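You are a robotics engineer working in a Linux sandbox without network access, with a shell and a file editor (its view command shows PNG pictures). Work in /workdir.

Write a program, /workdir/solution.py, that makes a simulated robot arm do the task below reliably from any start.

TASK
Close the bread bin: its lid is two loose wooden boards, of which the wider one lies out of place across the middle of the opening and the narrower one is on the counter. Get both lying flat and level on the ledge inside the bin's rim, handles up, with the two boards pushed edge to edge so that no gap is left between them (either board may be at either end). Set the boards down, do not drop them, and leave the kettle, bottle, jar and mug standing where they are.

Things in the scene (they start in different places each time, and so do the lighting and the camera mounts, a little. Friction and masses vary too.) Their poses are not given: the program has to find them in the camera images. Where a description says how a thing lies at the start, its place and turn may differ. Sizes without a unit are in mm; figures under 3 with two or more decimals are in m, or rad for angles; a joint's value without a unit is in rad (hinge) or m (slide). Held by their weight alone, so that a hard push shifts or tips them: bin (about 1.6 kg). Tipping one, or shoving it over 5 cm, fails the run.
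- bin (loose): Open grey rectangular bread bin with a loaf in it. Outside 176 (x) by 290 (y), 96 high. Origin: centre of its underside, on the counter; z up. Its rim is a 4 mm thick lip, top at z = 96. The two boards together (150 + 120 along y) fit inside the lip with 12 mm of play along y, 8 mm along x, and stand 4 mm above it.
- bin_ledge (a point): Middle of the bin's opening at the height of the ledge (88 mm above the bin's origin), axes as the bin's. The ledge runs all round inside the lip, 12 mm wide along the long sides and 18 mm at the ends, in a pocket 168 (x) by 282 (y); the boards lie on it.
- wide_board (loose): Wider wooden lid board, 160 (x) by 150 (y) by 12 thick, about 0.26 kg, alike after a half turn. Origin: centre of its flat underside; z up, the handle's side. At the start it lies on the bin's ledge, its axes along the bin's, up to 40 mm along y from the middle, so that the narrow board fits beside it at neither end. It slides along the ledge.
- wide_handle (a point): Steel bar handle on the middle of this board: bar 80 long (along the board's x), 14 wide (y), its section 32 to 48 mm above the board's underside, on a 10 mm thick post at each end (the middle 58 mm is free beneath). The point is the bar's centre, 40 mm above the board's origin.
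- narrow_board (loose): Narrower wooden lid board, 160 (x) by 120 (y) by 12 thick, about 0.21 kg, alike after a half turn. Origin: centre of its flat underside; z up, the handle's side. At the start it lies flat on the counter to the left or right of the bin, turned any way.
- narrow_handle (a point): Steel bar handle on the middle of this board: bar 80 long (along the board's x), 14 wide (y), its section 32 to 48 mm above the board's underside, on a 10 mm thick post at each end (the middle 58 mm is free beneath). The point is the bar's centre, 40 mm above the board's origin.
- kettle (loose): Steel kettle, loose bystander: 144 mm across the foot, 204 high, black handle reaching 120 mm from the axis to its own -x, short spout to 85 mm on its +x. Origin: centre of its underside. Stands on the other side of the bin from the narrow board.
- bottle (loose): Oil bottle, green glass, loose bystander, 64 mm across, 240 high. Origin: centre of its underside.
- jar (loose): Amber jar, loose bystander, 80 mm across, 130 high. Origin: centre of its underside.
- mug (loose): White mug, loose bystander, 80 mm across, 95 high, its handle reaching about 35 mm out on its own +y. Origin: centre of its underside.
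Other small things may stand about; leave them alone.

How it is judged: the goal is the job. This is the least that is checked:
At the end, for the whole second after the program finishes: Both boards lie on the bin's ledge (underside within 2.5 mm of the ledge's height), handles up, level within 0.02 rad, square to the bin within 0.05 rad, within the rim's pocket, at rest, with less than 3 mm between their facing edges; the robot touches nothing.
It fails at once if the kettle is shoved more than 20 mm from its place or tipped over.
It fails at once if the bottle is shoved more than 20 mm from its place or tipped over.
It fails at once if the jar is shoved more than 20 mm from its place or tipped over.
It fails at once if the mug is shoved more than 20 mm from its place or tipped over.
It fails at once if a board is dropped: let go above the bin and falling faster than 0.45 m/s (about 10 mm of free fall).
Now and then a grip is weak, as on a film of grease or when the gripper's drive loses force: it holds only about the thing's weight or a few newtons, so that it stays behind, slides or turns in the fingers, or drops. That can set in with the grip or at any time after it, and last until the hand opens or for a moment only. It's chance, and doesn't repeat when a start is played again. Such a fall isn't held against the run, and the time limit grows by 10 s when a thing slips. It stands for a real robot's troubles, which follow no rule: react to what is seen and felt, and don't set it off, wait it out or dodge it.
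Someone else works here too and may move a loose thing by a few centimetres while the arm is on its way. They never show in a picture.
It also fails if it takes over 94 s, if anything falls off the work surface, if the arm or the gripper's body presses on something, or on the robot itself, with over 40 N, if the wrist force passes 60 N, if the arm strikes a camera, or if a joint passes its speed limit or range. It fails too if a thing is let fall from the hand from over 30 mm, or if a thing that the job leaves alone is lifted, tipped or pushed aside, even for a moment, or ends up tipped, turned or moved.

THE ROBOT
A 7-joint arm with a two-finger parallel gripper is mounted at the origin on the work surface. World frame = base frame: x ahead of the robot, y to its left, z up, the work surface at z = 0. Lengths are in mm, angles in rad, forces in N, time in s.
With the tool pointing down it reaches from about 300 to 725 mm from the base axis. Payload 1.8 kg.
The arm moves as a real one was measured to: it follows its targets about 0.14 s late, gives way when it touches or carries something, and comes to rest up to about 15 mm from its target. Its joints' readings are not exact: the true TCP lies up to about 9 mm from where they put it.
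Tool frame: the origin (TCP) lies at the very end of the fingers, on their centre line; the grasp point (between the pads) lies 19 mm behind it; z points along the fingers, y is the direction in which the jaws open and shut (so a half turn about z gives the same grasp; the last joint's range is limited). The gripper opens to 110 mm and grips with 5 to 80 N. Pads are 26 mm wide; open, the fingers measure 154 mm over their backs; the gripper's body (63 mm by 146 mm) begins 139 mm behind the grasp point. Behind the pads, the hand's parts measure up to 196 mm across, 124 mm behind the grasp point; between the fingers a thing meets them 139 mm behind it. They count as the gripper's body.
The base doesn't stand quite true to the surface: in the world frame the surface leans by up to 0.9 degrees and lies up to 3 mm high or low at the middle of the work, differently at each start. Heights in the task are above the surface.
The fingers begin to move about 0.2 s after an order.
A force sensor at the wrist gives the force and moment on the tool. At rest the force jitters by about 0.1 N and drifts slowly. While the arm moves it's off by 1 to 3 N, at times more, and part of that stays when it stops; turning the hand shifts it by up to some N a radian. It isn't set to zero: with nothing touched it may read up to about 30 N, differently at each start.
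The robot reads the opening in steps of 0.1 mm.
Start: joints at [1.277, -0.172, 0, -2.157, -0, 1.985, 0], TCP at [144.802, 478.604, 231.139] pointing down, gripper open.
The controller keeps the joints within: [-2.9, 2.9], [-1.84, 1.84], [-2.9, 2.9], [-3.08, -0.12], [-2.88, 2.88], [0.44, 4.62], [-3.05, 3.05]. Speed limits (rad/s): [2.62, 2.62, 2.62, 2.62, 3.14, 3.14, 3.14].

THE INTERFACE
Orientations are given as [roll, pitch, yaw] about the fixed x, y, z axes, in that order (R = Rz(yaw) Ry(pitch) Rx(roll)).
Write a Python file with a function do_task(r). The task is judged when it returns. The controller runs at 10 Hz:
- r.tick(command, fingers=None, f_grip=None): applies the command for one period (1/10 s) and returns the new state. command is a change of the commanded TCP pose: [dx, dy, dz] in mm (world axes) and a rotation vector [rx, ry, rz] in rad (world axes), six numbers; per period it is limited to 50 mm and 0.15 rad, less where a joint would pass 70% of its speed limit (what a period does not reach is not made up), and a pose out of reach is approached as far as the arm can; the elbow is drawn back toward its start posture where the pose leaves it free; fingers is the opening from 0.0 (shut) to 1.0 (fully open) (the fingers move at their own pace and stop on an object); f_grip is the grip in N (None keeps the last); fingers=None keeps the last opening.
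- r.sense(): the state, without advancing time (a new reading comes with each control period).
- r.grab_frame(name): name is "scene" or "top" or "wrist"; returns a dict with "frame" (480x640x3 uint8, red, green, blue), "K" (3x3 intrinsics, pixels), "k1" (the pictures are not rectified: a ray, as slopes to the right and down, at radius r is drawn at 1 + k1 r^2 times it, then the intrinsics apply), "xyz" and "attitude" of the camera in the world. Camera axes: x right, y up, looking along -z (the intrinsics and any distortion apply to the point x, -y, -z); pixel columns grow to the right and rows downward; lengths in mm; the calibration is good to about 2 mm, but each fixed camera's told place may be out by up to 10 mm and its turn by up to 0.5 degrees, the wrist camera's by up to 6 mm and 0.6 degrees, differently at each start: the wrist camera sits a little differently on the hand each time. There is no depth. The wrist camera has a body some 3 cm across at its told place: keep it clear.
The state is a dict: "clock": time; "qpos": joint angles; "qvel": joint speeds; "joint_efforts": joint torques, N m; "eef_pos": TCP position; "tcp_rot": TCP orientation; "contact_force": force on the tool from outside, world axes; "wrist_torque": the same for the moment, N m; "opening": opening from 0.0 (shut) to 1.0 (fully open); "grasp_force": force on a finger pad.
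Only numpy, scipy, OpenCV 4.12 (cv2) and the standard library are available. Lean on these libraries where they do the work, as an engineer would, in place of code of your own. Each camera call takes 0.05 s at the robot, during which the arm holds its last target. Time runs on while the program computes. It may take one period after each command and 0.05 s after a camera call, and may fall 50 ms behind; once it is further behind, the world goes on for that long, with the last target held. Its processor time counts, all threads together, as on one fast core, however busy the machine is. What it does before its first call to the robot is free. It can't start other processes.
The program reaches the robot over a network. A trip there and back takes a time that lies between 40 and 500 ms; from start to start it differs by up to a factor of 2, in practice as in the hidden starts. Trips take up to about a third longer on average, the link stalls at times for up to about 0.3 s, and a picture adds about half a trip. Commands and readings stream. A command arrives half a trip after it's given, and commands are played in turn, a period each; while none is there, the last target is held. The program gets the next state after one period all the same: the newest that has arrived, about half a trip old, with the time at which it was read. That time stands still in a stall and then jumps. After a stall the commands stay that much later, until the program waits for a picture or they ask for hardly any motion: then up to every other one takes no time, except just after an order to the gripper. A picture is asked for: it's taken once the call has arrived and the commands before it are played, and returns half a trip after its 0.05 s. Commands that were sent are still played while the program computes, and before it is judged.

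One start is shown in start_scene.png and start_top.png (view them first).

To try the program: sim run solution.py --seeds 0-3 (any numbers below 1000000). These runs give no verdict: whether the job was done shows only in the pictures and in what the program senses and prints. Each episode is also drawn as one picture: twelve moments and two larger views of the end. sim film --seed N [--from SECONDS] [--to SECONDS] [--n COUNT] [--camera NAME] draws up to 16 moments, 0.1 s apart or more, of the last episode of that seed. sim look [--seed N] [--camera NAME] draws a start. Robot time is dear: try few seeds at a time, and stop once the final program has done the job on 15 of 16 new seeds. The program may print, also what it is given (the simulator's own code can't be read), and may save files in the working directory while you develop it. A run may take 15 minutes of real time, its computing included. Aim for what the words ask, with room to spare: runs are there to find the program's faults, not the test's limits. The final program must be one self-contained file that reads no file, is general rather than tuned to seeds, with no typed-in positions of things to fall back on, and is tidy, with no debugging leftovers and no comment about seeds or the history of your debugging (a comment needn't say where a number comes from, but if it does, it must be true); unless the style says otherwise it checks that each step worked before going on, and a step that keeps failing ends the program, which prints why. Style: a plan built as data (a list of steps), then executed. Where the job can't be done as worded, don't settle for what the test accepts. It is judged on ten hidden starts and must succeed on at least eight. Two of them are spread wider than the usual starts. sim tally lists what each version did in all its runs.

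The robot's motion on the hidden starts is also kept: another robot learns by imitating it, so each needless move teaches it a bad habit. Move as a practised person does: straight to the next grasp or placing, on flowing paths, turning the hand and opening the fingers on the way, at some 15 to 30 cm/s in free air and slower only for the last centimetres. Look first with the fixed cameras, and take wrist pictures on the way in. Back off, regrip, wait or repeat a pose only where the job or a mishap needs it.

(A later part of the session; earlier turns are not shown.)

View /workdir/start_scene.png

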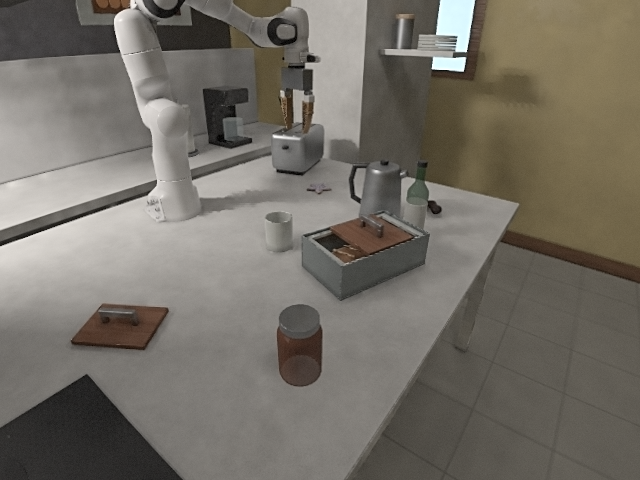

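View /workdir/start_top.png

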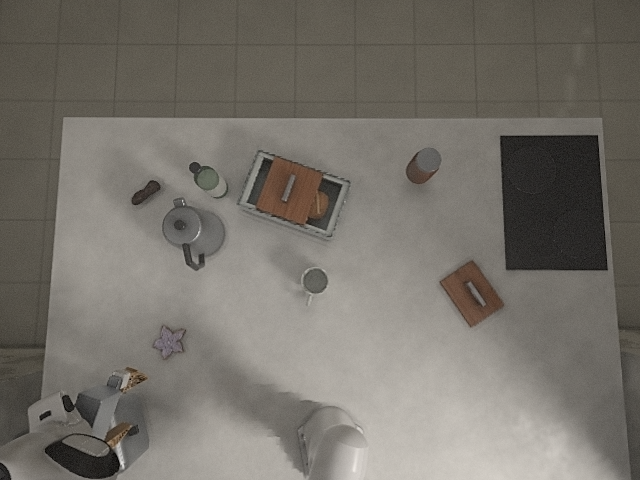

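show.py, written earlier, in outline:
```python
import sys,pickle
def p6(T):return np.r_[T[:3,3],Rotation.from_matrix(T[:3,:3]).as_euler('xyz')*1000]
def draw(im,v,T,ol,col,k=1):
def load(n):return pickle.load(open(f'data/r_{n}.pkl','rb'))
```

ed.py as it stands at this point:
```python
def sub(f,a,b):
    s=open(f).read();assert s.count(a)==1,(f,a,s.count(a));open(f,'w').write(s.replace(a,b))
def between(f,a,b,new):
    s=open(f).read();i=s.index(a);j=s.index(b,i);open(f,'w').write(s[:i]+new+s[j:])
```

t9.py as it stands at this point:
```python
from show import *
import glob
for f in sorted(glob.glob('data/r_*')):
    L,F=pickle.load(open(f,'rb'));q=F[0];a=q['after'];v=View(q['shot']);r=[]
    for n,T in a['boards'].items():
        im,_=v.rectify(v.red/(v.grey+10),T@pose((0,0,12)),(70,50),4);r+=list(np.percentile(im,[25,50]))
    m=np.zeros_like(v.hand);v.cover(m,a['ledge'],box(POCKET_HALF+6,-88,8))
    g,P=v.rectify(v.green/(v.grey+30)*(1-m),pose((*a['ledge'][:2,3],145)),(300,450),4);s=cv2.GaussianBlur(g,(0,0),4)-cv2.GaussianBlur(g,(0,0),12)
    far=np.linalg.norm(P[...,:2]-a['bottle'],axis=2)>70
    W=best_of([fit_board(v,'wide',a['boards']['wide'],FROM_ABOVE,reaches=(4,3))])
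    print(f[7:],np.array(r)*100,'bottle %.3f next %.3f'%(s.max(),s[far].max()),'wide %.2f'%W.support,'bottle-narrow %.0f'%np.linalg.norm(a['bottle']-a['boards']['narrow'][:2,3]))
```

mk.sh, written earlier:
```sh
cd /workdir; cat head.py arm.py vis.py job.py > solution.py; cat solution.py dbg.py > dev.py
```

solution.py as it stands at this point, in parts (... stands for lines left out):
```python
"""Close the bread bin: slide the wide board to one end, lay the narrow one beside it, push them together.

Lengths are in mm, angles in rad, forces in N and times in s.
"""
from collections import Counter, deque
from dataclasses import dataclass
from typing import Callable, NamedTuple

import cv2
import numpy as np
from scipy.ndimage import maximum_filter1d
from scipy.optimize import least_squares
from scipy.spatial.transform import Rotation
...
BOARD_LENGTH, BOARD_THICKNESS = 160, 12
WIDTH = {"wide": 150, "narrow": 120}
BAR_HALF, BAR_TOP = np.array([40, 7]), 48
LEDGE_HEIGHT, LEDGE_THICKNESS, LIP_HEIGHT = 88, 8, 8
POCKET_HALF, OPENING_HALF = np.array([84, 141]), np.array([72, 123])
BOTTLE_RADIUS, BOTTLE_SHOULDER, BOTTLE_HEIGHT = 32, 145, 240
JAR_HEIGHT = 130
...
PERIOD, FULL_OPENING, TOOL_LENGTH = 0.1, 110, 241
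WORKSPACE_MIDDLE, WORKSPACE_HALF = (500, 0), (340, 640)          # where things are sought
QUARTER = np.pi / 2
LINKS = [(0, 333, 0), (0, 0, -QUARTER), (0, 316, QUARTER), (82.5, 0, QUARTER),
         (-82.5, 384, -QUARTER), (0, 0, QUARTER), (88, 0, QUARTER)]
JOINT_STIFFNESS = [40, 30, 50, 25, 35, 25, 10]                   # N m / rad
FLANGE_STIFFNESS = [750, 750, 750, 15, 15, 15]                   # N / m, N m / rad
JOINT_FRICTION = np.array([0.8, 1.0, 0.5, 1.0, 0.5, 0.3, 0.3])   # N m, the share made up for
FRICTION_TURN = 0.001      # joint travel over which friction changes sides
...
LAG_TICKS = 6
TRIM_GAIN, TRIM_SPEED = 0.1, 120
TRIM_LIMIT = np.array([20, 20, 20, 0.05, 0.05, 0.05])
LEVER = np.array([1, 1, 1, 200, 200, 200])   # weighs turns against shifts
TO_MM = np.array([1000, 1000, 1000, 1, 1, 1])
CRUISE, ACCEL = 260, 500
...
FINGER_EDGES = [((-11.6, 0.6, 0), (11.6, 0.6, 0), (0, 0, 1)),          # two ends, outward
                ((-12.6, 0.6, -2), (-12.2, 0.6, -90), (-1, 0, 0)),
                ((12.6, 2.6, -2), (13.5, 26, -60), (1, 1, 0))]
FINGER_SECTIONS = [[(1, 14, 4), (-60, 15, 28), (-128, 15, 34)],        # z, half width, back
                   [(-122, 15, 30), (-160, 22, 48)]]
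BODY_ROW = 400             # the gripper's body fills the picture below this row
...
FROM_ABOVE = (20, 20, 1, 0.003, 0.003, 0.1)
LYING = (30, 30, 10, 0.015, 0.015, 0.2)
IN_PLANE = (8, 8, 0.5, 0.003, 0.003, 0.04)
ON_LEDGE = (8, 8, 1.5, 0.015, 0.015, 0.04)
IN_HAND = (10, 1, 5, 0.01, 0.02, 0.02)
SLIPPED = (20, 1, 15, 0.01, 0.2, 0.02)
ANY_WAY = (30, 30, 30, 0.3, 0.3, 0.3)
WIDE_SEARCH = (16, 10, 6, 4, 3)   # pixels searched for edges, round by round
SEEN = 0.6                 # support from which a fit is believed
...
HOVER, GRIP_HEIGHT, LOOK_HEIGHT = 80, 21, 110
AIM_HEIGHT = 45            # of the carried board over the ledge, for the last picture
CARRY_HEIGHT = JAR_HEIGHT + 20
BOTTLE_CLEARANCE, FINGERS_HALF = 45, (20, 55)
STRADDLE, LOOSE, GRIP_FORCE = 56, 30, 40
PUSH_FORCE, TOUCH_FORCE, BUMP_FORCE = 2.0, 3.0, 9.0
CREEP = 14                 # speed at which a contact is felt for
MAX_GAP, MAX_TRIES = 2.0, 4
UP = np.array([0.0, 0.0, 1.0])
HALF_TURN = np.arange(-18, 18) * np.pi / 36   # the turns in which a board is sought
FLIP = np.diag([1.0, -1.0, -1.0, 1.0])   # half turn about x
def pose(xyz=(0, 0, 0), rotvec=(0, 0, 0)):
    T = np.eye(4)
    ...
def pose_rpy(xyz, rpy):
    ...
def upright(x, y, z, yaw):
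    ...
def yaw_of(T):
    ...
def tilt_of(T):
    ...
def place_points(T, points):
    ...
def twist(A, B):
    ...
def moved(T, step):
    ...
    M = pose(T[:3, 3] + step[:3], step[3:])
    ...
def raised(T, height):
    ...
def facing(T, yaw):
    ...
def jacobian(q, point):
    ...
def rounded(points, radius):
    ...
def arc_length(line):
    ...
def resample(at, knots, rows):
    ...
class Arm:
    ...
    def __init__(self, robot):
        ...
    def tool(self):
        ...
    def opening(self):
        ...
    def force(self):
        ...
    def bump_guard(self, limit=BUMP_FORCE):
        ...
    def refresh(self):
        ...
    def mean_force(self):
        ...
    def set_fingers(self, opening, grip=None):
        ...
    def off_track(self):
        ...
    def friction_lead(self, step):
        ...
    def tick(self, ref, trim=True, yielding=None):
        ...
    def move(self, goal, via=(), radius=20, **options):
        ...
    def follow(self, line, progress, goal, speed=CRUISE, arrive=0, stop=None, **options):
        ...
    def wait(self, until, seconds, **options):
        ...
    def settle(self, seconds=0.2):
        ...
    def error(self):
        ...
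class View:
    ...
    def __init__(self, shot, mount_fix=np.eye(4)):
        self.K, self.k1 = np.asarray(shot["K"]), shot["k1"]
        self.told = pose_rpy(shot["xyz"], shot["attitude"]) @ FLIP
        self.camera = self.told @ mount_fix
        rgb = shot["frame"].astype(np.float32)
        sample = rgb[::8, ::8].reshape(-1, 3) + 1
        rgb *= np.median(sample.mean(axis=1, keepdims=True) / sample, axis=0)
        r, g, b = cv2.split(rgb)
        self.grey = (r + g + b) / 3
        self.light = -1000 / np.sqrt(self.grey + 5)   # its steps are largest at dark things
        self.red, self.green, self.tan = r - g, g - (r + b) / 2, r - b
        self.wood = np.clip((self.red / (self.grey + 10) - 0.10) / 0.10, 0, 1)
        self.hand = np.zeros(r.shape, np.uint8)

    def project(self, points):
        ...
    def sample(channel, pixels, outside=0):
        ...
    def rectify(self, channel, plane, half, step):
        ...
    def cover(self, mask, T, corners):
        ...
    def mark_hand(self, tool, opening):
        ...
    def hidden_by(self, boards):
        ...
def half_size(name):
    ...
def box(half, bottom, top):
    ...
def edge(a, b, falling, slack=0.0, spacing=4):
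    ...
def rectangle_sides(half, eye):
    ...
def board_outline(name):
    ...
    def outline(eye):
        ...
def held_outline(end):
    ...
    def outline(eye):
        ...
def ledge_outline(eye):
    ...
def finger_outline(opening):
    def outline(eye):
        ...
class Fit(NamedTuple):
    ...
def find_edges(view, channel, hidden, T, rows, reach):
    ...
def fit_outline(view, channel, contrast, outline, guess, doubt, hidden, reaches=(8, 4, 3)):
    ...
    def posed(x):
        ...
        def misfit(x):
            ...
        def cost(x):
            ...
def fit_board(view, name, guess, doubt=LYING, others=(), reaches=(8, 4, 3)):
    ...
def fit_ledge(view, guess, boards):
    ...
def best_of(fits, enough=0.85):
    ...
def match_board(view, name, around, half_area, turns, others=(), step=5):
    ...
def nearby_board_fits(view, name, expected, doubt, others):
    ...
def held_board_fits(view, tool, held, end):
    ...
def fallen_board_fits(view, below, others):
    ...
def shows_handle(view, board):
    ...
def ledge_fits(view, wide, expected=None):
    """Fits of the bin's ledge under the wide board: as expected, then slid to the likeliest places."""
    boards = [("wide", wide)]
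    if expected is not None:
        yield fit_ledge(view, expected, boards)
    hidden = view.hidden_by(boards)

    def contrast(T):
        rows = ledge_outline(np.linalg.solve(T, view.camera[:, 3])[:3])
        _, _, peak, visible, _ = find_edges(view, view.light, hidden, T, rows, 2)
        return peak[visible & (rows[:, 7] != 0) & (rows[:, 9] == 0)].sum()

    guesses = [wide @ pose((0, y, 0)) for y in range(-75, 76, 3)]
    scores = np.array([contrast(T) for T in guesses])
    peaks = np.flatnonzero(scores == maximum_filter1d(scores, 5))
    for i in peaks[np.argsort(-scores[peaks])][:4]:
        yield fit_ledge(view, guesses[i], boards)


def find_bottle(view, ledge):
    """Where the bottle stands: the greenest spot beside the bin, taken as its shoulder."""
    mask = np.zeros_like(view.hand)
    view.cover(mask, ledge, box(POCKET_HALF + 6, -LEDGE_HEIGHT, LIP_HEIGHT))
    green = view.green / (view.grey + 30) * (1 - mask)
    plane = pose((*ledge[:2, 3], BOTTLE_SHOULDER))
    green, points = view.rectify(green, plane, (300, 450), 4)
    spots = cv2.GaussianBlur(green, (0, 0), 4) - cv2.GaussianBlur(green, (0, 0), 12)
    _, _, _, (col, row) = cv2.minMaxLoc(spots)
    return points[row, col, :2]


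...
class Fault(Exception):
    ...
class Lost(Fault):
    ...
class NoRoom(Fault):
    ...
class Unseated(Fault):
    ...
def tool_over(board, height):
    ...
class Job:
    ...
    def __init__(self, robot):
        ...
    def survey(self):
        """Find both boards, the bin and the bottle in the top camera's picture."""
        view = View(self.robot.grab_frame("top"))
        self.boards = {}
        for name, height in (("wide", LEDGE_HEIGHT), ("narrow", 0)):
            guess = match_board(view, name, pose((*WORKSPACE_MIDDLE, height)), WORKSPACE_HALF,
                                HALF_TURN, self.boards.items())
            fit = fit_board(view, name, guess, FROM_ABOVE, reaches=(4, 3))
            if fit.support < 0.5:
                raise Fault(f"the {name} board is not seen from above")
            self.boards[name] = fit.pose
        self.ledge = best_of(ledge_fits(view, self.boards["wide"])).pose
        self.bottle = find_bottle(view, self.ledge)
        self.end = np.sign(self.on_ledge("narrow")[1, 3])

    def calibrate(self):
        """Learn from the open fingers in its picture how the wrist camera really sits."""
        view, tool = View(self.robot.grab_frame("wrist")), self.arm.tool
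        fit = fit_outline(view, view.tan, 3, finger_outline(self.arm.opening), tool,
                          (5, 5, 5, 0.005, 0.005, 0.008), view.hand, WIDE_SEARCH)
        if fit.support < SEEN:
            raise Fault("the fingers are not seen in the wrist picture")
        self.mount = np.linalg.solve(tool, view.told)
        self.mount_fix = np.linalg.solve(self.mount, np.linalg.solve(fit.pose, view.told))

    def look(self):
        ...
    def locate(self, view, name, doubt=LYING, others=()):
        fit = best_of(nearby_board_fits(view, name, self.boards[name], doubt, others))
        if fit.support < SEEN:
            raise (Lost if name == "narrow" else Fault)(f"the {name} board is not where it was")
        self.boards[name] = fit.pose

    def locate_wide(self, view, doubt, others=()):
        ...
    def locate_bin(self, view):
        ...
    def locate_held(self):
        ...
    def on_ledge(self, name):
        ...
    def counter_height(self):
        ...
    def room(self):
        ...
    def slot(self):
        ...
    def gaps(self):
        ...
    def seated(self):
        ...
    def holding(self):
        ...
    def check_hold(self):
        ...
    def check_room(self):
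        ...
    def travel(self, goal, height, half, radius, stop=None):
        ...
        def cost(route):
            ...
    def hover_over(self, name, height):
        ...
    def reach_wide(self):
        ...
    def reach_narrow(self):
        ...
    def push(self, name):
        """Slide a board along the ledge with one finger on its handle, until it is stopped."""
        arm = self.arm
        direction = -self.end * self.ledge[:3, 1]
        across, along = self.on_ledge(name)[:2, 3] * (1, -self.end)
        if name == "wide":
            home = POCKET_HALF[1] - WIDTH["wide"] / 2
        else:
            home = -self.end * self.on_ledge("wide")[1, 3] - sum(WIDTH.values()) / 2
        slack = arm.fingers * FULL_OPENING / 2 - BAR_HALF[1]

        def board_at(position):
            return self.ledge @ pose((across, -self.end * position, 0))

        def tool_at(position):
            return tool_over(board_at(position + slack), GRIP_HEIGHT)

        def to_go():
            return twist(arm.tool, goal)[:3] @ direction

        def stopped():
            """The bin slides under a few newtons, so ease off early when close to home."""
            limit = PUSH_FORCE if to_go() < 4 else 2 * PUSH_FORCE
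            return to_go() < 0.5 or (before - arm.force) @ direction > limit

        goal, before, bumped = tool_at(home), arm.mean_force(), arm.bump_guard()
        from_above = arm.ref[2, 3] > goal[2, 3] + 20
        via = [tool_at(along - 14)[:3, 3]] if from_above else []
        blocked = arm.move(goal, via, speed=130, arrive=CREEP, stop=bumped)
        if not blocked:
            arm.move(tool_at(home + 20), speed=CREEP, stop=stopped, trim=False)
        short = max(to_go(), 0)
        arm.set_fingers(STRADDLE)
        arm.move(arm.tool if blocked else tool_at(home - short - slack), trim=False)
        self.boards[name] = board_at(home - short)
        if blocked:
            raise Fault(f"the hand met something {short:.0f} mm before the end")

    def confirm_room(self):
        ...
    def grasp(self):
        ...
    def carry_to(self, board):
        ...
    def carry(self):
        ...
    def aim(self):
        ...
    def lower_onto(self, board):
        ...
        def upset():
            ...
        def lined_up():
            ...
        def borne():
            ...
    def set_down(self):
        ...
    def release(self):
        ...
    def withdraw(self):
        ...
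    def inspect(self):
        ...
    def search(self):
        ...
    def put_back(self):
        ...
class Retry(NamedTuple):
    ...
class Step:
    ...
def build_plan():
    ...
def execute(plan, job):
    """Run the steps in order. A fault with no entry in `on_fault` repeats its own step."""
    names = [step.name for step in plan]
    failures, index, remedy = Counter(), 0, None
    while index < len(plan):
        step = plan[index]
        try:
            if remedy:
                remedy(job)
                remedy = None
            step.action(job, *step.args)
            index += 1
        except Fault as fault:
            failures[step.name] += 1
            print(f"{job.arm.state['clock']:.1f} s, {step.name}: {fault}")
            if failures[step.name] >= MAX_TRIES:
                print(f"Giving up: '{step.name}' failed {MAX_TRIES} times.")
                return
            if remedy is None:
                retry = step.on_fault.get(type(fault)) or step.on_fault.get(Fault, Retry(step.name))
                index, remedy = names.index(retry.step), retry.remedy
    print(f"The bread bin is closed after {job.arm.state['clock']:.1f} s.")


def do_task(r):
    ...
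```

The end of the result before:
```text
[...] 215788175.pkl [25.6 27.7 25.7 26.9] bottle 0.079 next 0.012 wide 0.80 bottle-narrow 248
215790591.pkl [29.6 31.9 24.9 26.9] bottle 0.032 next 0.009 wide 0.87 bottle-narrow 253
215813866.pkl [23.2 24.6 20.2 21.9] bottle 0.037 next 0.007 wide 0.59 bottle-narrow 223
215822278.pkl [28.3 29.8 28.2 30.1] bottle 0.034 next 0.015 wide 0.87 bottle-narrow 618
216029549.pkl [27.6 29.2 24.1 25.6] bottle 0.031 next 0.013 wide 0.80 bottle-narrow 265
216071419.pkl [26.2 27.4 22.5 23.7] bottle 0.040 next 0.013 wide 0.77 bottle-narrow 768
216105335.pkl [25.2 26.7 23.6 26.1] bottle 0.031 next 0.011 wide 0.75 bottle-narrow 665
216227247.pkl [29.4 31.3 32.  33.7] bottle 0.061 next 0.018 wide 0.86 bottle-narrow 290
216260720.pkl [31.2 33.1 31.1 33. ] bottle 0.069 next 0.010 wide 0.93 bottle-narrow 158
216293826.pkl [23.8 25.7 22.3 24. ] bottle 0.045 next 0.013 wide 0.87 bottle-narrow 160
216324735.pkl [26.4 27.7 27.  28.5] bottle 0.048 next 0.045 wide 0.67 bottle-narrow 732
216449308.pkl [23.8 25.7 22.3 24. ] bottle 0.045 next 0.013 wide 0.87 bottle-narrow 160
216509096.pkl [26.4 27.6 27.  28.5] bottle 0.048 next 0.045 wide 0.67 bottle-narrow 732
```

```bash
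cd /workdir; cat > t10.py <<'E'
from show import *
o=[]
for n in ('216324735','216227247'):
    L,F=load(n);q=F[0];a=q['after'];v=View(q['shot'])
    m=np.zeros_like(v.hand);v.cover(m,a['ledge'],box(POCKET_HALF+6,-88,8));pl=pose((*a['ledge'][:2,3],145))
    g,P=v.rectify(v.green/(v.grey+30)*(1-m),pl,(300,450),4);s=cv2.GaussianBlur(g,(0,0),4)-cv2.GaussianBlur(g,(0,0),12)
    im,_=v.rectify(q['shot']['frame'][:,:,::-1].copy(),pl,(300,450),4)
    o+=[cv2.resize(x,None,fx=3,fy=3) for x in (im,cv2.cvtColor(np.clip(128+s*2000,0,255).astype('uint8'),cv2.COLOR_GRAY2BGR))]
cv2.imwrite('m.png',grid(o,4))
E
python3 t10.py
```

View /workdir/m.png

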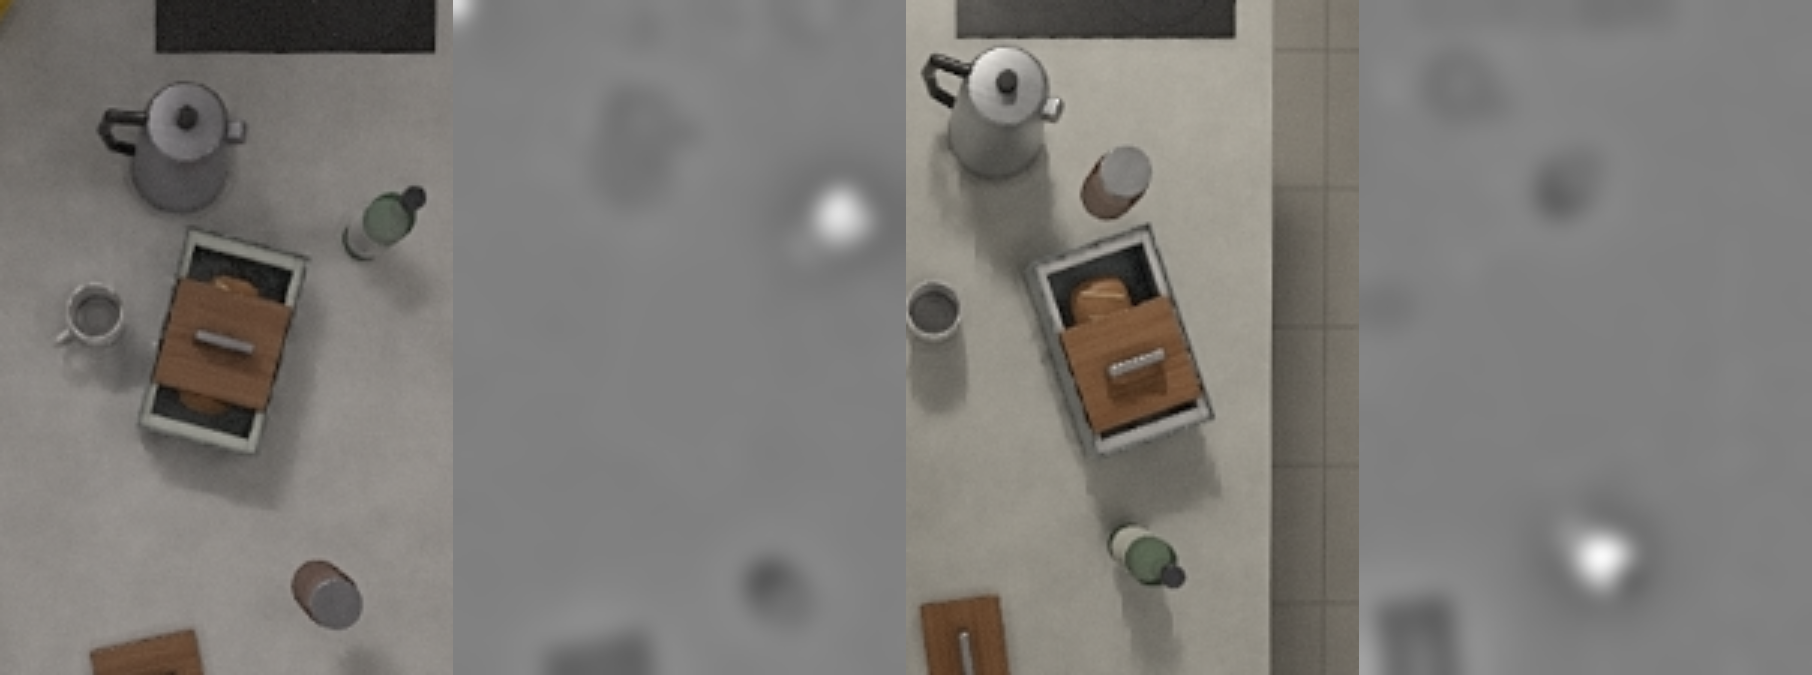

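```bash
cd /workdir; python3 - <<'E'
from ed import *
sub('vis.py','g - (r + b) / 2','g - np.maximum(r, b)')
sub('vis.py','''    green, points = view.rectify(green, plane, (300, 450), 4)
    spots = cv2.GaussianBlur(green, (0, 0), 4) - cv2.GaussianBlur(green, (0, 0), 12)
''','''    green, points = view.rectify(green, plane, (360, 480), 4)
    green = cv2.GaussianBlur(green, (0, 0), 1.5).clip(0)
    spots = cv2.GaussianBlur(green, (0, 0), 4) - cv2.GaussianBlur(green, (0, 0), 12)
''')
sub('vis.py','- 0.10) / 0.10','- 0.08) / 0.10')
sub('vis.py','"""Fits of the bin\'s ledge under the wide board: as expected, then slid to the likeliest places."""','"""Fits of the ledge under the wide board: as expected, then slid to the likeliest places."""')
sub('head.py','"""Close the bread bin: slide the wide board to one end, lay the narrow one beside it, push them together.\n','''"""Close the bread bin.

The wide board is slid to the far end of the ledge, then the narrow one is laid beside it and
pushed against it. The top camera gives the first poses, and wrist pictures on the way refine
them by fitting the things' known outlines. The steps are listed in `build_plan`.
''')
sub('job.py','''            if fit.support < 0.5:
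                raise Fault(f"the {name} board is not seen from''','''            if fit.support < 0.4:
                raise Fault(f"the {name} board is not seen from''')
sub('job.py','''        if fit.support < SEEN:
            raise Fault("the fingers are not seen in the wrist picture")
        self.mount = np.linalg.solve(tool, view.told)
        self.mount_fix = np.linalg.solve(self.mount, np.linalg.solve(fit.pose, view.told))
''','''        if fit.support < SEEN:
            raise Fault("the fingers are not seen in the wrist picture")
        self.mount = np.linalg.solve(tool, view.told)
        self.mount_fix = np.linalg.solve(self.mount, np.linalg.solve(fit.pose, view.told))
''')
sub('job.py','''    print(f"The bread bin is closed after {job.arm.state['clock']:.1f} s.")''','''    print(f"The bread bin is closed after {job.arm.state['clock']:.1f} s; "
          f"the gap measures {max(job.gaps().max(), 0):.1f} mm.")''')
sub('job.py','''            arm.move(tool_at(home + 20)''','''            arm.move(tool_at(home + 20)''')
sub('t9.py',"(300,450),4);s=","(360,480),4);g=cv2.GaussianBlur(g,(0,0),1.5).clip(0);s=")
sub('t9.py',"W=best_of","print(find_bottle(v,a['ledge'])-a['bottle'],end='');W=best_of")
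E
sh mk.sh; python3 t9.py; awk 'length>100{print FNR}' solution.py; sim run solution.py --seeds 100-107
```

```text
[0. 0.]215554099.pkl [29.5 30.9 30.2 31.5] bottle 0.079 next 0.000 wide 0.83 bottle-narrow 193
[0. 0.]215555371.pkl [30.1 31.9 29.9 31.6] bottle 0.025 next 0.006 wide 0.72 bottle-narrow 157
[0. 0.]215785460.pkl [28.  29.3 25.9 27. ] bottle 0.033 next 0.000 wide 0.75 bottle-narrow 241
[0. 0.]215785501.pkl [25.5 27.2 19.8 21.3] bottle 0.022 next 0.001 wide 0.74 bottle-narrow 681
[0. 0.]215788175.pkl [25.6 27.7 25.7 26.9] bottle 0.064 next 0.006 wide 0.80 bottle-narrow 248
[0. 4.]215790591.pkl [29.6 31.9 24.9 26.9] bottle 0.027 next 0.002 wide 0.87 bottle-narrow 253
[4. 0.]215813866.pkl [23.2 24.6 20.2 21.9] bottle 0.024 next 0.002 wide 0.59 bottle-narrow 223
[-4.  0.]215822278.pkl [28.3 29.8 28.2 30.1] bottle 0.021 next 0.004 wide 0.87 bottle-narrow 618
[0. 0.]216029549.pkl [27.6 29.2 24.1 25.6] bottle 0.026 next 0.001 wide 0.80 bottle-narrow 265
[0. 0.]216071419.pkl [26.2 27.4 22.5 23.7] bottle 0.023 next 0.002 wide 0.77 bottle-narrow 768
[-4.  4.]216105335.pkl [25.2 26.7 23.6 26.1] bottle 0.028 next 0.001 wide 0.75 bottle-narrow 665
[0. 0.]216227247.pkl [29.4 31.3 32.  33.7] bottle 0.055 next 0.001 wide 0.86 bottle-narrow 290
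[0. 0.]216260720.pkl [31.2 33.1 31.1 33. ] bottle 0.061 next 0.002 wide 0.93 bottle-narrow 158
[4. 0.]216293826.pkl [23.8 25.7 22.3 24. ] bottle 0.039 next 0.002 wide 0.87 bottle-narrow 160
[0. 0.]216324735.pkl [26.4 27.7 27.  28.5] bottle 0.039 next 0.001 wide 0.67 bottle-narrow 732
[4. 0.]216449308.pkl [23.8 25.7 22.3 24. ] bottle 0.039 next 0.002 wide 0.87 bottle-narrow 160
[0. 0.]216509096.pkl [26.4 27.6 27.  28.5] bottle 0.039 next 0.001 wide 0.67 bottle-narrow 732
seed 100: ran (22.42 s, 0.25 s of it while the program computed)
  peaks (forces smoothed over 0.04 s; joint_speed as a share of its limit): {'wrist_N': 3.68, 'joint_speed': 0.19}
  printed:
    The bread bin is closed after 21.0 s; the gap measures 0.0 mm.
seed 101: ran (22.37 s, 0.17 s of it while the program computed)
  peaks (forces smoothed over 0.04 s; joint_speed as a share of its limit): {'wrist_N': 4.63, 'joint_speed': 0.19}
  printed:
    The bread bin is closed after 20.9 s; the gap measures 0.0 mm.
seed 102: ran (23.29 s, 0.2 s of it while the program computed)
  peaks (forces smoothed over 0.04 s; joint_speed as a share of its limit): {'wrist_N': 4.14, 'joint_speed': 0.18}; upsets: ['narrow_board was moved 26 mm at 8.9 s']
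  printed:
    The bread bin is closed after 21.9 s; the gap measures 0.0 mm.
seed 103: ran (21.69 s, 0.28 s of it while the program computed)
  peaks (forces smoothed over 0.04 s; joint_speed as a share of its limit): {'wrist_N': 3.61, 'joint_speed': 0.23}; upsets: ['narrow_board was moved 18 mm at 9.0 s']
  printed:
    The bread bin is closed after 20.3 s; the gap measures 0.3 mm.
seed 104: ran (19.22 s, 0.22 s of it while the program computed)
  peaks (forces smoothed over 0.04 s; joint_speed as a share of its limit): {'wrist_N': 4.18, 'joint_speed': 0.2}
  printed:
    The bread bin is closed after 17.8 s; the gap measures 0.0 mm.
seed 105: ran (23.54 s, 0.1 s of it while the program computed)
  peaks (forces smoothed over 0.04 s; joint_speed as a share of its limit): {'wrist_N': 4.59, 'joint_speed': 0.41}; upsets: ['narrow_board was moved 29 mm at 9.1 s']
  printed:
    The bread bin is closed after 22.1 s; the gap measures 0.0 mm.
seed 106: ran (22.6 s, 0.42 s of it while the program computed)
  peaks (forces smoothed over 0.04 s; joint_speed as a share of its limit): {'wrist_N': 4.99, 'joint_speed': 0.23}
  printed:
    The bread bin is closed after 21.2 s; the gap measures 0.4 mm.
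seed 107: ran (22.62 s, 0.17 s of it while the program computed)
  peaks (forces smoothed over 0.04 s; joint_speed as a share of its limit): {'wrist_N': 3.74, 'joint_speed': 0.21}
  printed:
    The bread bin is closed after 21.2 s; the gap measures 0.1 mm.
seed 100 drawn, picture: /workdir/pics/film_35_100.png
seed 101 drawn, picture: /workdir/pics/film_35_101.png
seed 102 drawn, picture: /workdir/pics/film_35_102.png
seed 103 drawn, picture: /workdir/pics/film_35_103.png
seed 104 drawn, picture: /workdir/pics/film_35_104.png
seed 105 drawn, picture: /workdir/pics/film_35_105.png
seed 106 drawn, picture: /workdir/pics/film_35_106.png
seed 107 drawn, picture: /workdir/pics/film_35_107.png
8 run
```

```bash
cd /workdir; sim run solution.py --seeds 108-115; cat > ends.py <<'E'
import cv2,glob,numpy as np,sys
o=[]
for s in range(int(sys.argv[1]),int(sys.argv[2])+1):
    im=cv2.imread(sorted(glob.glob(f'pics/film_*_{s}.png'))[-1])[675+70:675+340,:600].copy();cv2.putText(im,str(s),(5,20),0,.7,(0,0,255),2);o.append(im)
while len(o)%3:o.append(o[0]*0)
cv2.imwrite('m.png',np.vstack([np.hstack(o[i:i+3]) for i in range(0,len(o),3)]))
E
python3 ends.py 100 115
```

View /workdir/m.png

```text
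seed 108: ran (21.12 s, 0.14 s of it while the program computed)
  peaks (forces smoothed over 0.04 s; joint_speed as a share of its limit): {'wrist_N': 4.79, 'joint_speed': 0.23}; upsets: ['narrow_board was moved 27 mm at 8.6 s']
  printed:
    The bread bin is closed after 19.7 s; the gap measures 0.0 mm.
seed 109: ran (21.99 s, 0.19 s of it while the program computed)
  peaks (forces smoothed over 0.04 s; joint_speed as a share of its limit): {'wrist_N': 4.08, 'joint_speed': 0.21}
  printed:
    The bread bin is closed after 20.6 s; the gap measures 0.0 mm.
seed 110: ran (20.56 s, 0.17 s of it while the program computed)
  peaks (forces smoothed over 0.04 s; joint_speed as a share of its limit): {'wrist_N': 5.1, 'joint_speed': 0.19}
  printed:
    The bread bin is closed after 19.2 s; the gap measures 0.3 mm.
seed 111: ran (22.4 s, 0.14 s of it while the program computed)
  peaks (forces smoothed over 0.04 s; joint_speed as a share of its limit): {'wrist_N': 5.02, 'joint_speed': 0.2}
  printed:
    The bread bin is closed after 21.0 s; the gap measures 0.1 mm.
seed 112: ran (22.35 s, 0.32 s of it while the program computed)
  peaks (forces smoothed over 0.04 s; joint_speed as a share of its limit): {'wrist_N': 5.12, 'joint_speed': 0.3}
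  printed:
    The bread bin is closed after 20.9 s; the gap measures 0.0 mm.
seed 113: ran (23.43 s, 0.1 s of it while the program computed)
  peaks (forces smoothed over 0.04 s; joint_speed as a share of its limit): {'wrist_N': 4.29, 'joint_speed': 0.22}
  printed:
    The bread bin is closed after 22.0 s; the gap measures 0.2 mm.
seed 114: ran (23.62 s, 0.24 s of it while the program computed)
  peaks (forces smoothed over 0.04 s; joint_speed as a share of its limit): {'wrist_N': 5.25, 'joint_speed': 0.21}
  printed:
    The bread bin is closed after 22.2 s; the gap measures 0.1 mm.
seed 115: ran (22.04 s, 0.2 s of it while the program computed)
  peaks (forces smoothed over 0.04 s; joint_speed as a share of its limit): {'wrist_N': 4.2, 'joint_speed': 0.29}
  printed:
    The bread bin is closed after 20.6 s; the gap measures 0.0 mm.
seed 108 drawn, picture: /workdir/pics/film_43_108.png
seed 109 drawn, picture: /workdir/pics/film_43_109.png
seed 110 drawn, picture: /workdir/pics/film_43_110.png
seed 111 drawn, picture: /workdir/pics/film_43_111.png
seed 112 drawn, picture: /workdir/pics/film_43_112.png
seed 113 drawn, picture: /workdir/pics/film_43_113.png
seed 114 drawn, picture: /workdir/pics/film_43_114.png
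seed 115 drawn, picture: /workdir/pics/film_43_115.png
8 run
```

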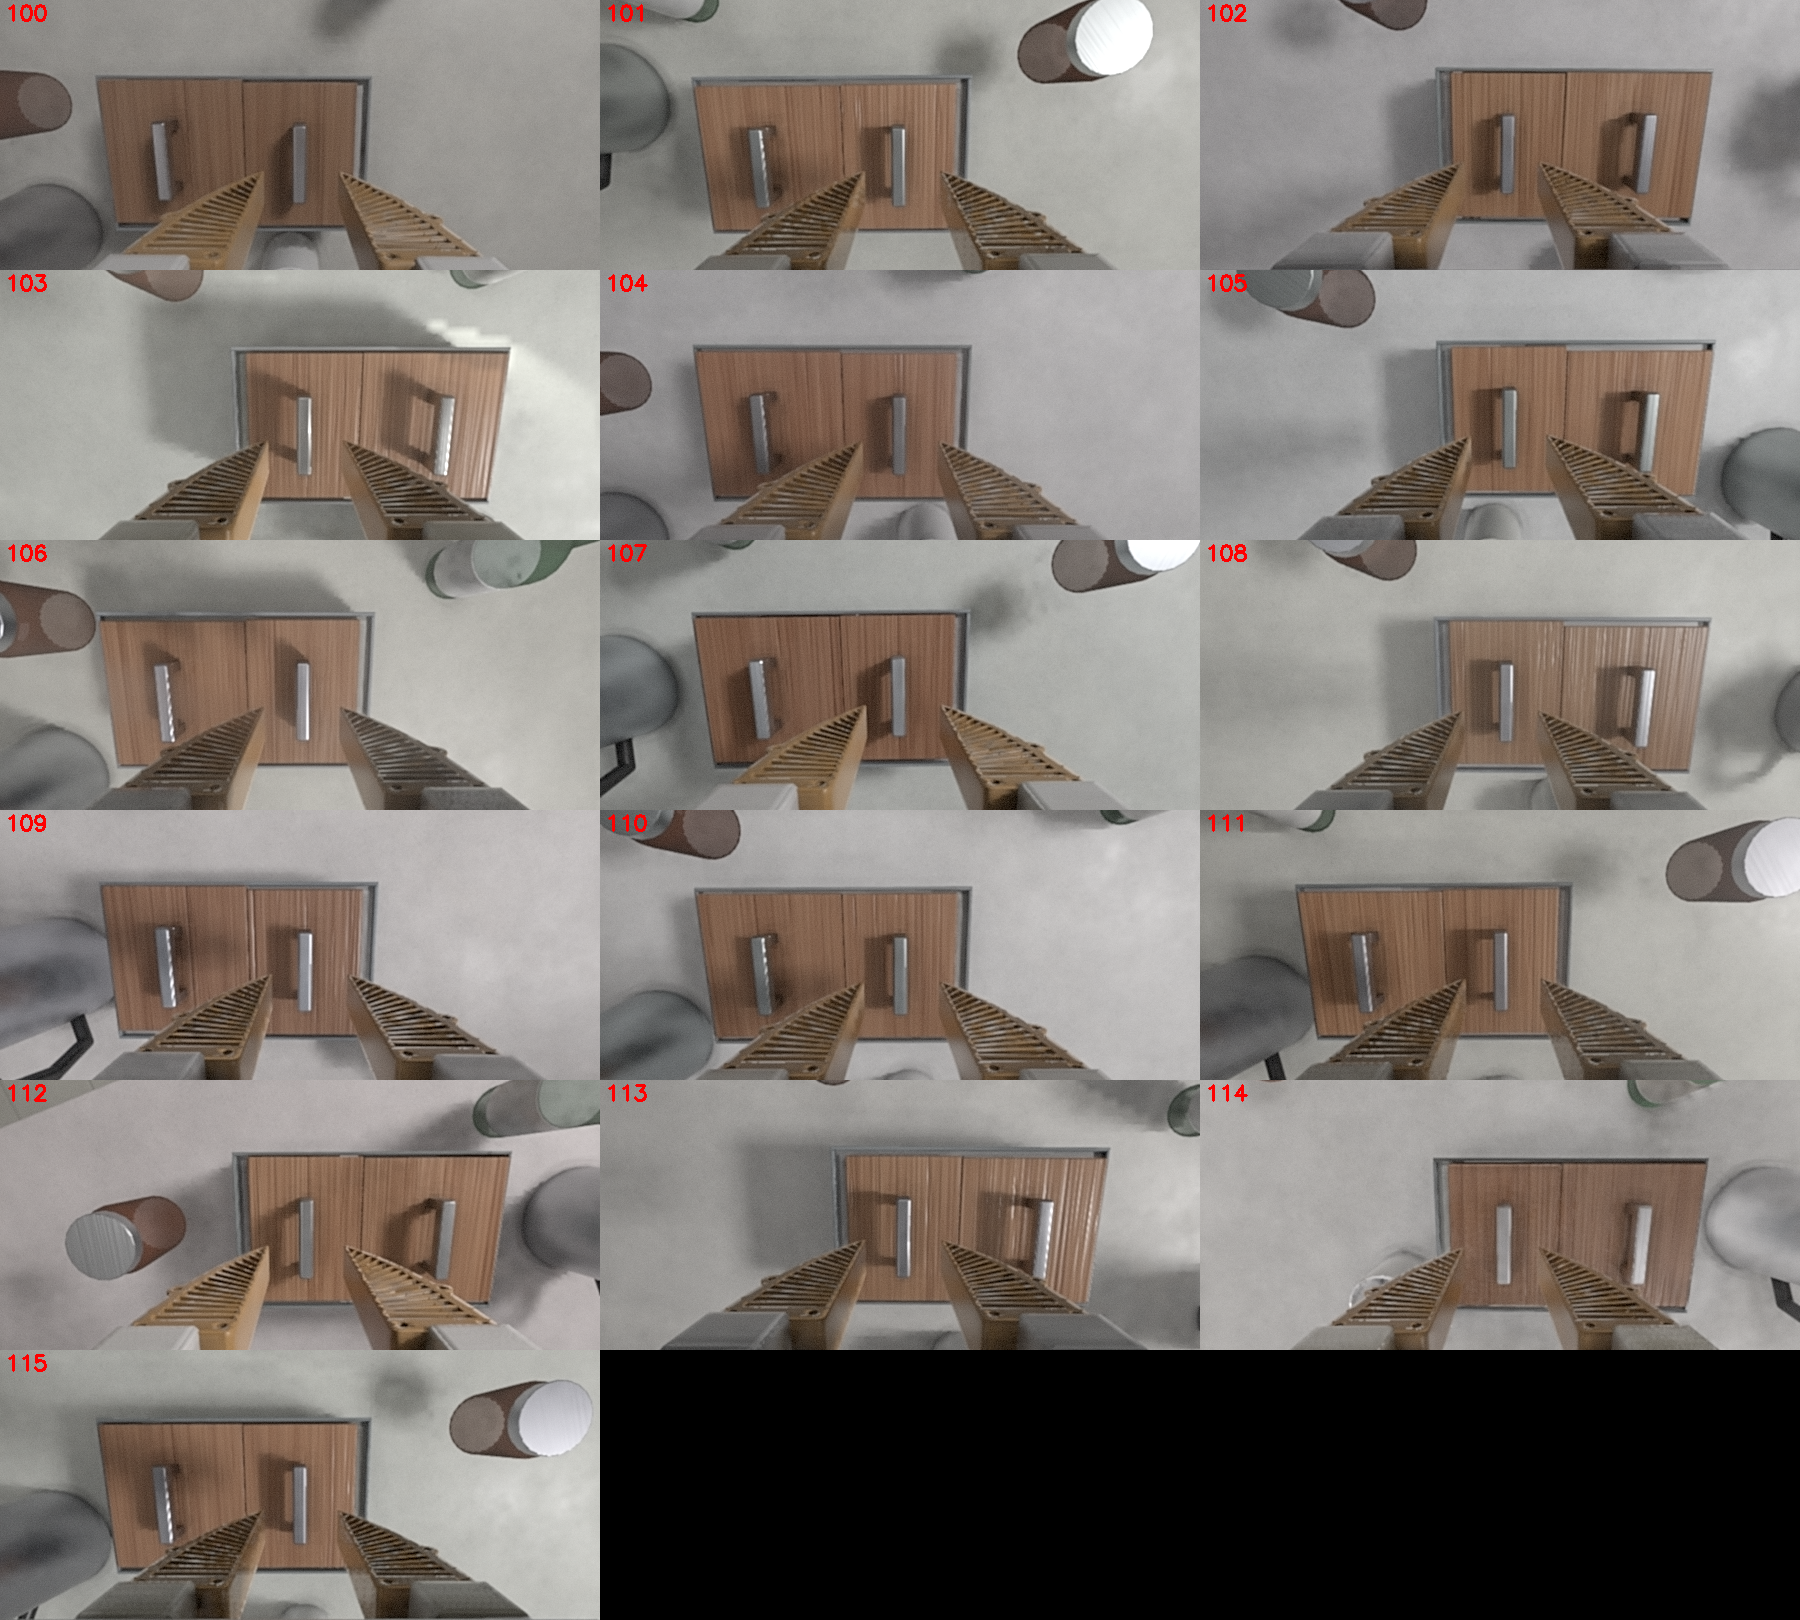

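```bash
cd /workdir; python3 - <<'E'
import cv2,glob,numpy as np,ast,re
o=[]
for s in range(100,116):
    im=cv2.imread(sorted(glob.glob(f'pics/film_*_{s}.png'))[-1]);a=cv2.cvtColor(im[:225,:300],6);b=cv2.cvtColor(im[450:675,900:1200],6)
    o.append(cv2.resize(np.dstack([a,a,b])[50:215,20:270],None,fx=1.9,fy=1.9))
cv2.imwrite('m.png',np.vstack([np.hstack(o[i:i+4]) for i in range(0,16,4)]))
src=open('solution.py').read()
names={n.id for n in ast.walk(ast.parse(src)) if isinstance(n,ast.Name)}|{n.name for n in ast.walk(ast.parse(src)) if isinstance(n,ast.FunctionDef)}
print('used once:',[n for n in names if len(re.findall(r'\b'+n+r'\b',src))==1]);print(len(src.splitlines()),re.findall(r'seed|pickle|open\(',src))
E
sim tally
```

View /workdir/m.png

```text
used once: ['Exception', 'type', 'dict', 'tuple', 'do_task', 'staticmethod']
1000 []
versions 1-2: 10 runs
version 3, dev.py: 2 runs, on seeds 0-1; peak wrist force 5 N, highest fall 0 mm, largest shift of a thing to be left alone 0 mm
version 4, dev.py: 6 runs, on seeds 2-7; peak wrist force 6 N, highest fall 0 mm, largest shift of a thing to be left alone 0 mm
version 5, inj_a.py: 1 runs, on seeds 8; peak wrist force 5 N, highest fall 72 mm, largest shift of a thing to be left alone 0 mm
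version 6, inj_b.py: 1 runs, on seeds 9; peak wrist force 5 N, highest fall 36 mm, largest shift of a thing to be left alone 0 mm
version 7, inj_c.py: 1 runs, on seeds 10; peak wrist force 11 N, highest fall 20 mm, largest shift of a thing to be left alone 0 mm
version 8, inj_a.py: 1 runs, on seeds 11; peak wrist force 3 N, highest fall 41 mm, largest shift of a thing to be left alone 0 mm
version 9, inj_b.py: 1 runs, on seeds 12; peak wrist force 3 N, highest fall 45 mm, largest shift of a thing to be left alone 0 mm
version 10, inj_c.py: 1 runs, on seeds 13; peak wrist force 3 N, highest fall 0 mm, largest shift of a thing to be left alone 0 mm
version 11, inj_d.py: 1 runs, on seeds 14; peak wrist force 3 N, highest fall 0 mm, largest shift of a thing to be left alone 0 mm
version 12, inj_c.py: 1 runs, on seeds 13; peak wrist force 4 N, highest fall 0 mm, largest shift of a thing to be left alone 0 mm
version 13, inj_d.py: 1 runs, on seeds 14; peak wrist force 5 N, highest fall 0 mm, largest shift of a thing to be left alone 0 mm
version 14, solution.py as it stands: 16 runs, on seeds 100-115; peak wrist force 5 N, highest fall 0 mm, largest shift of a thing to be left alone 0 mm
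```

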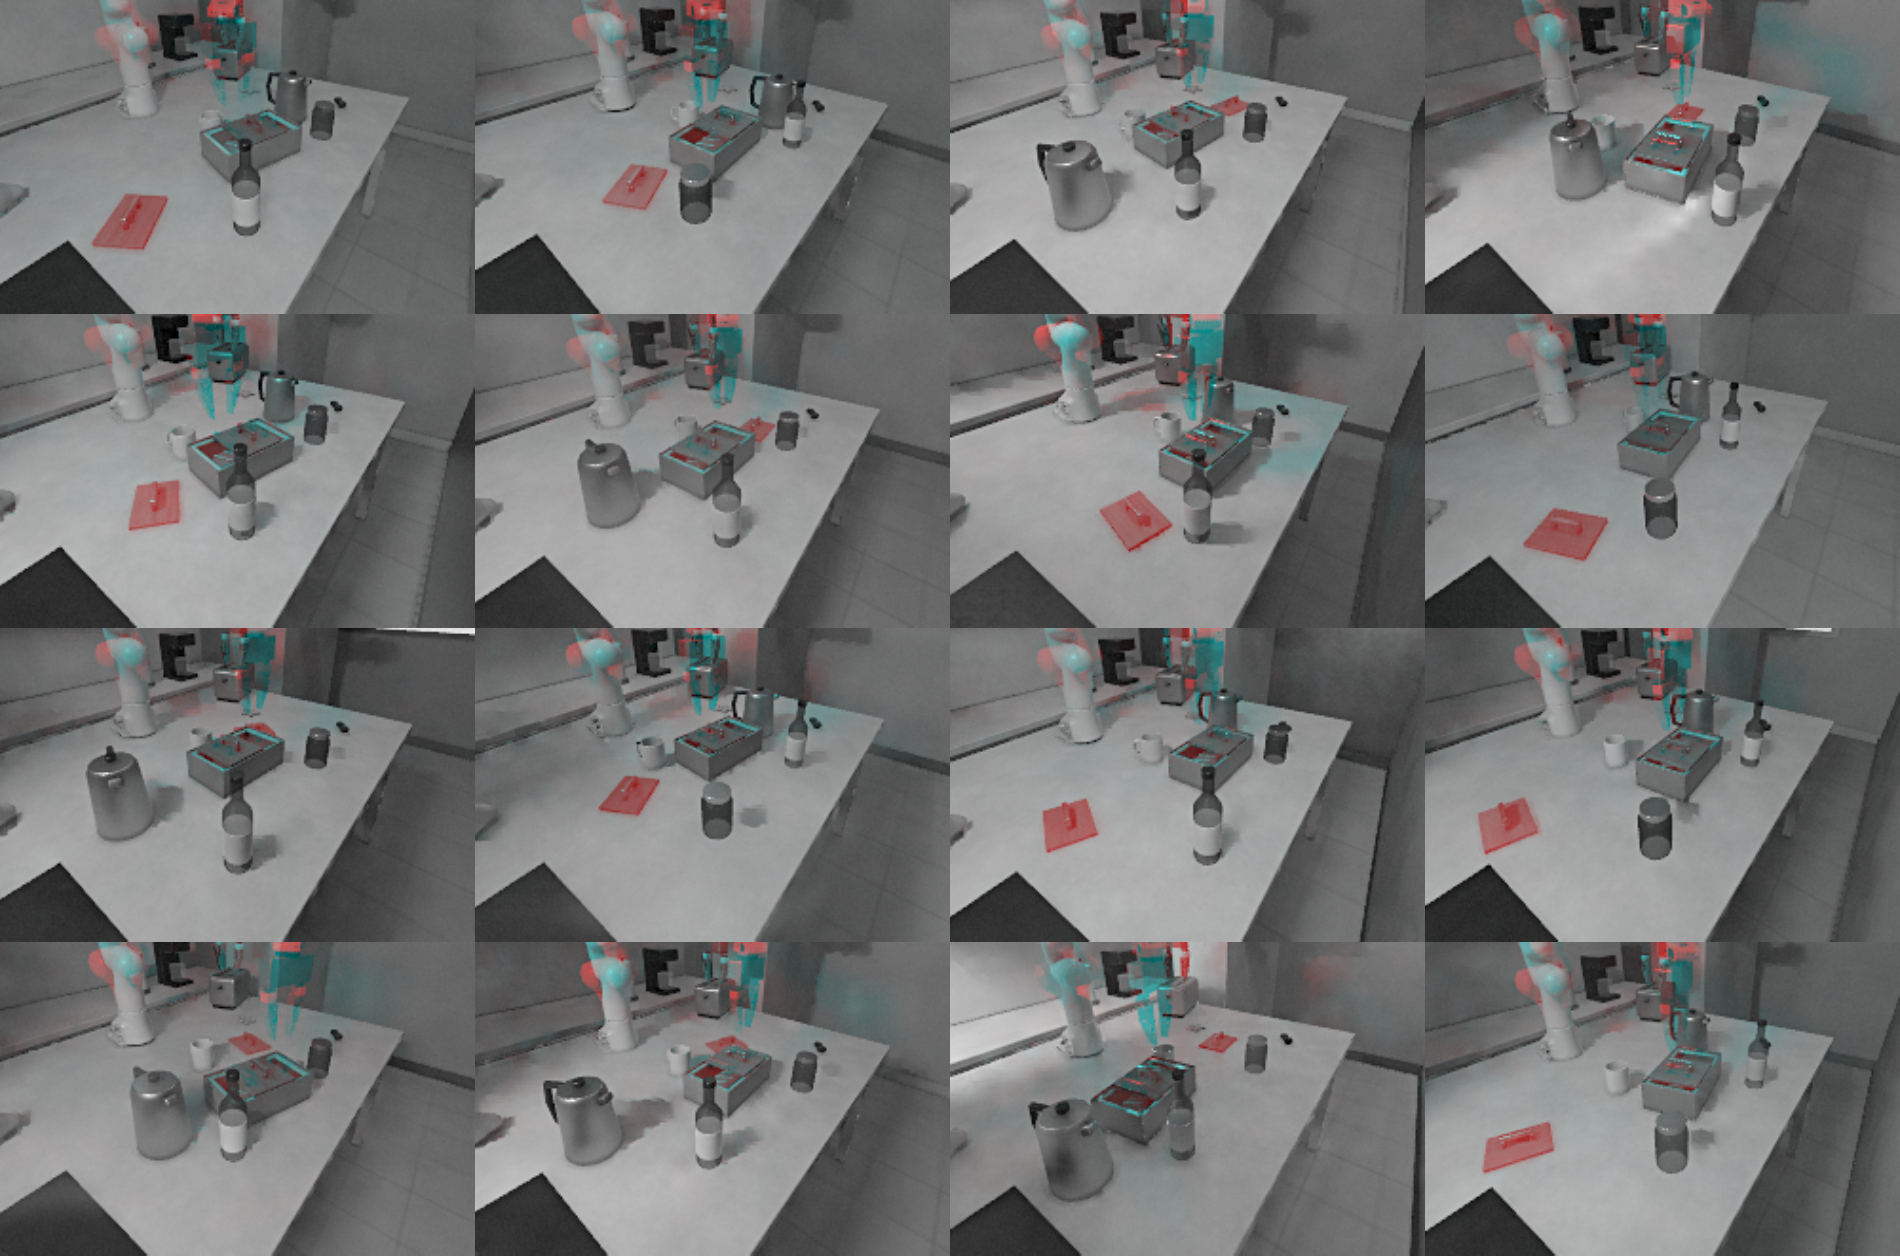

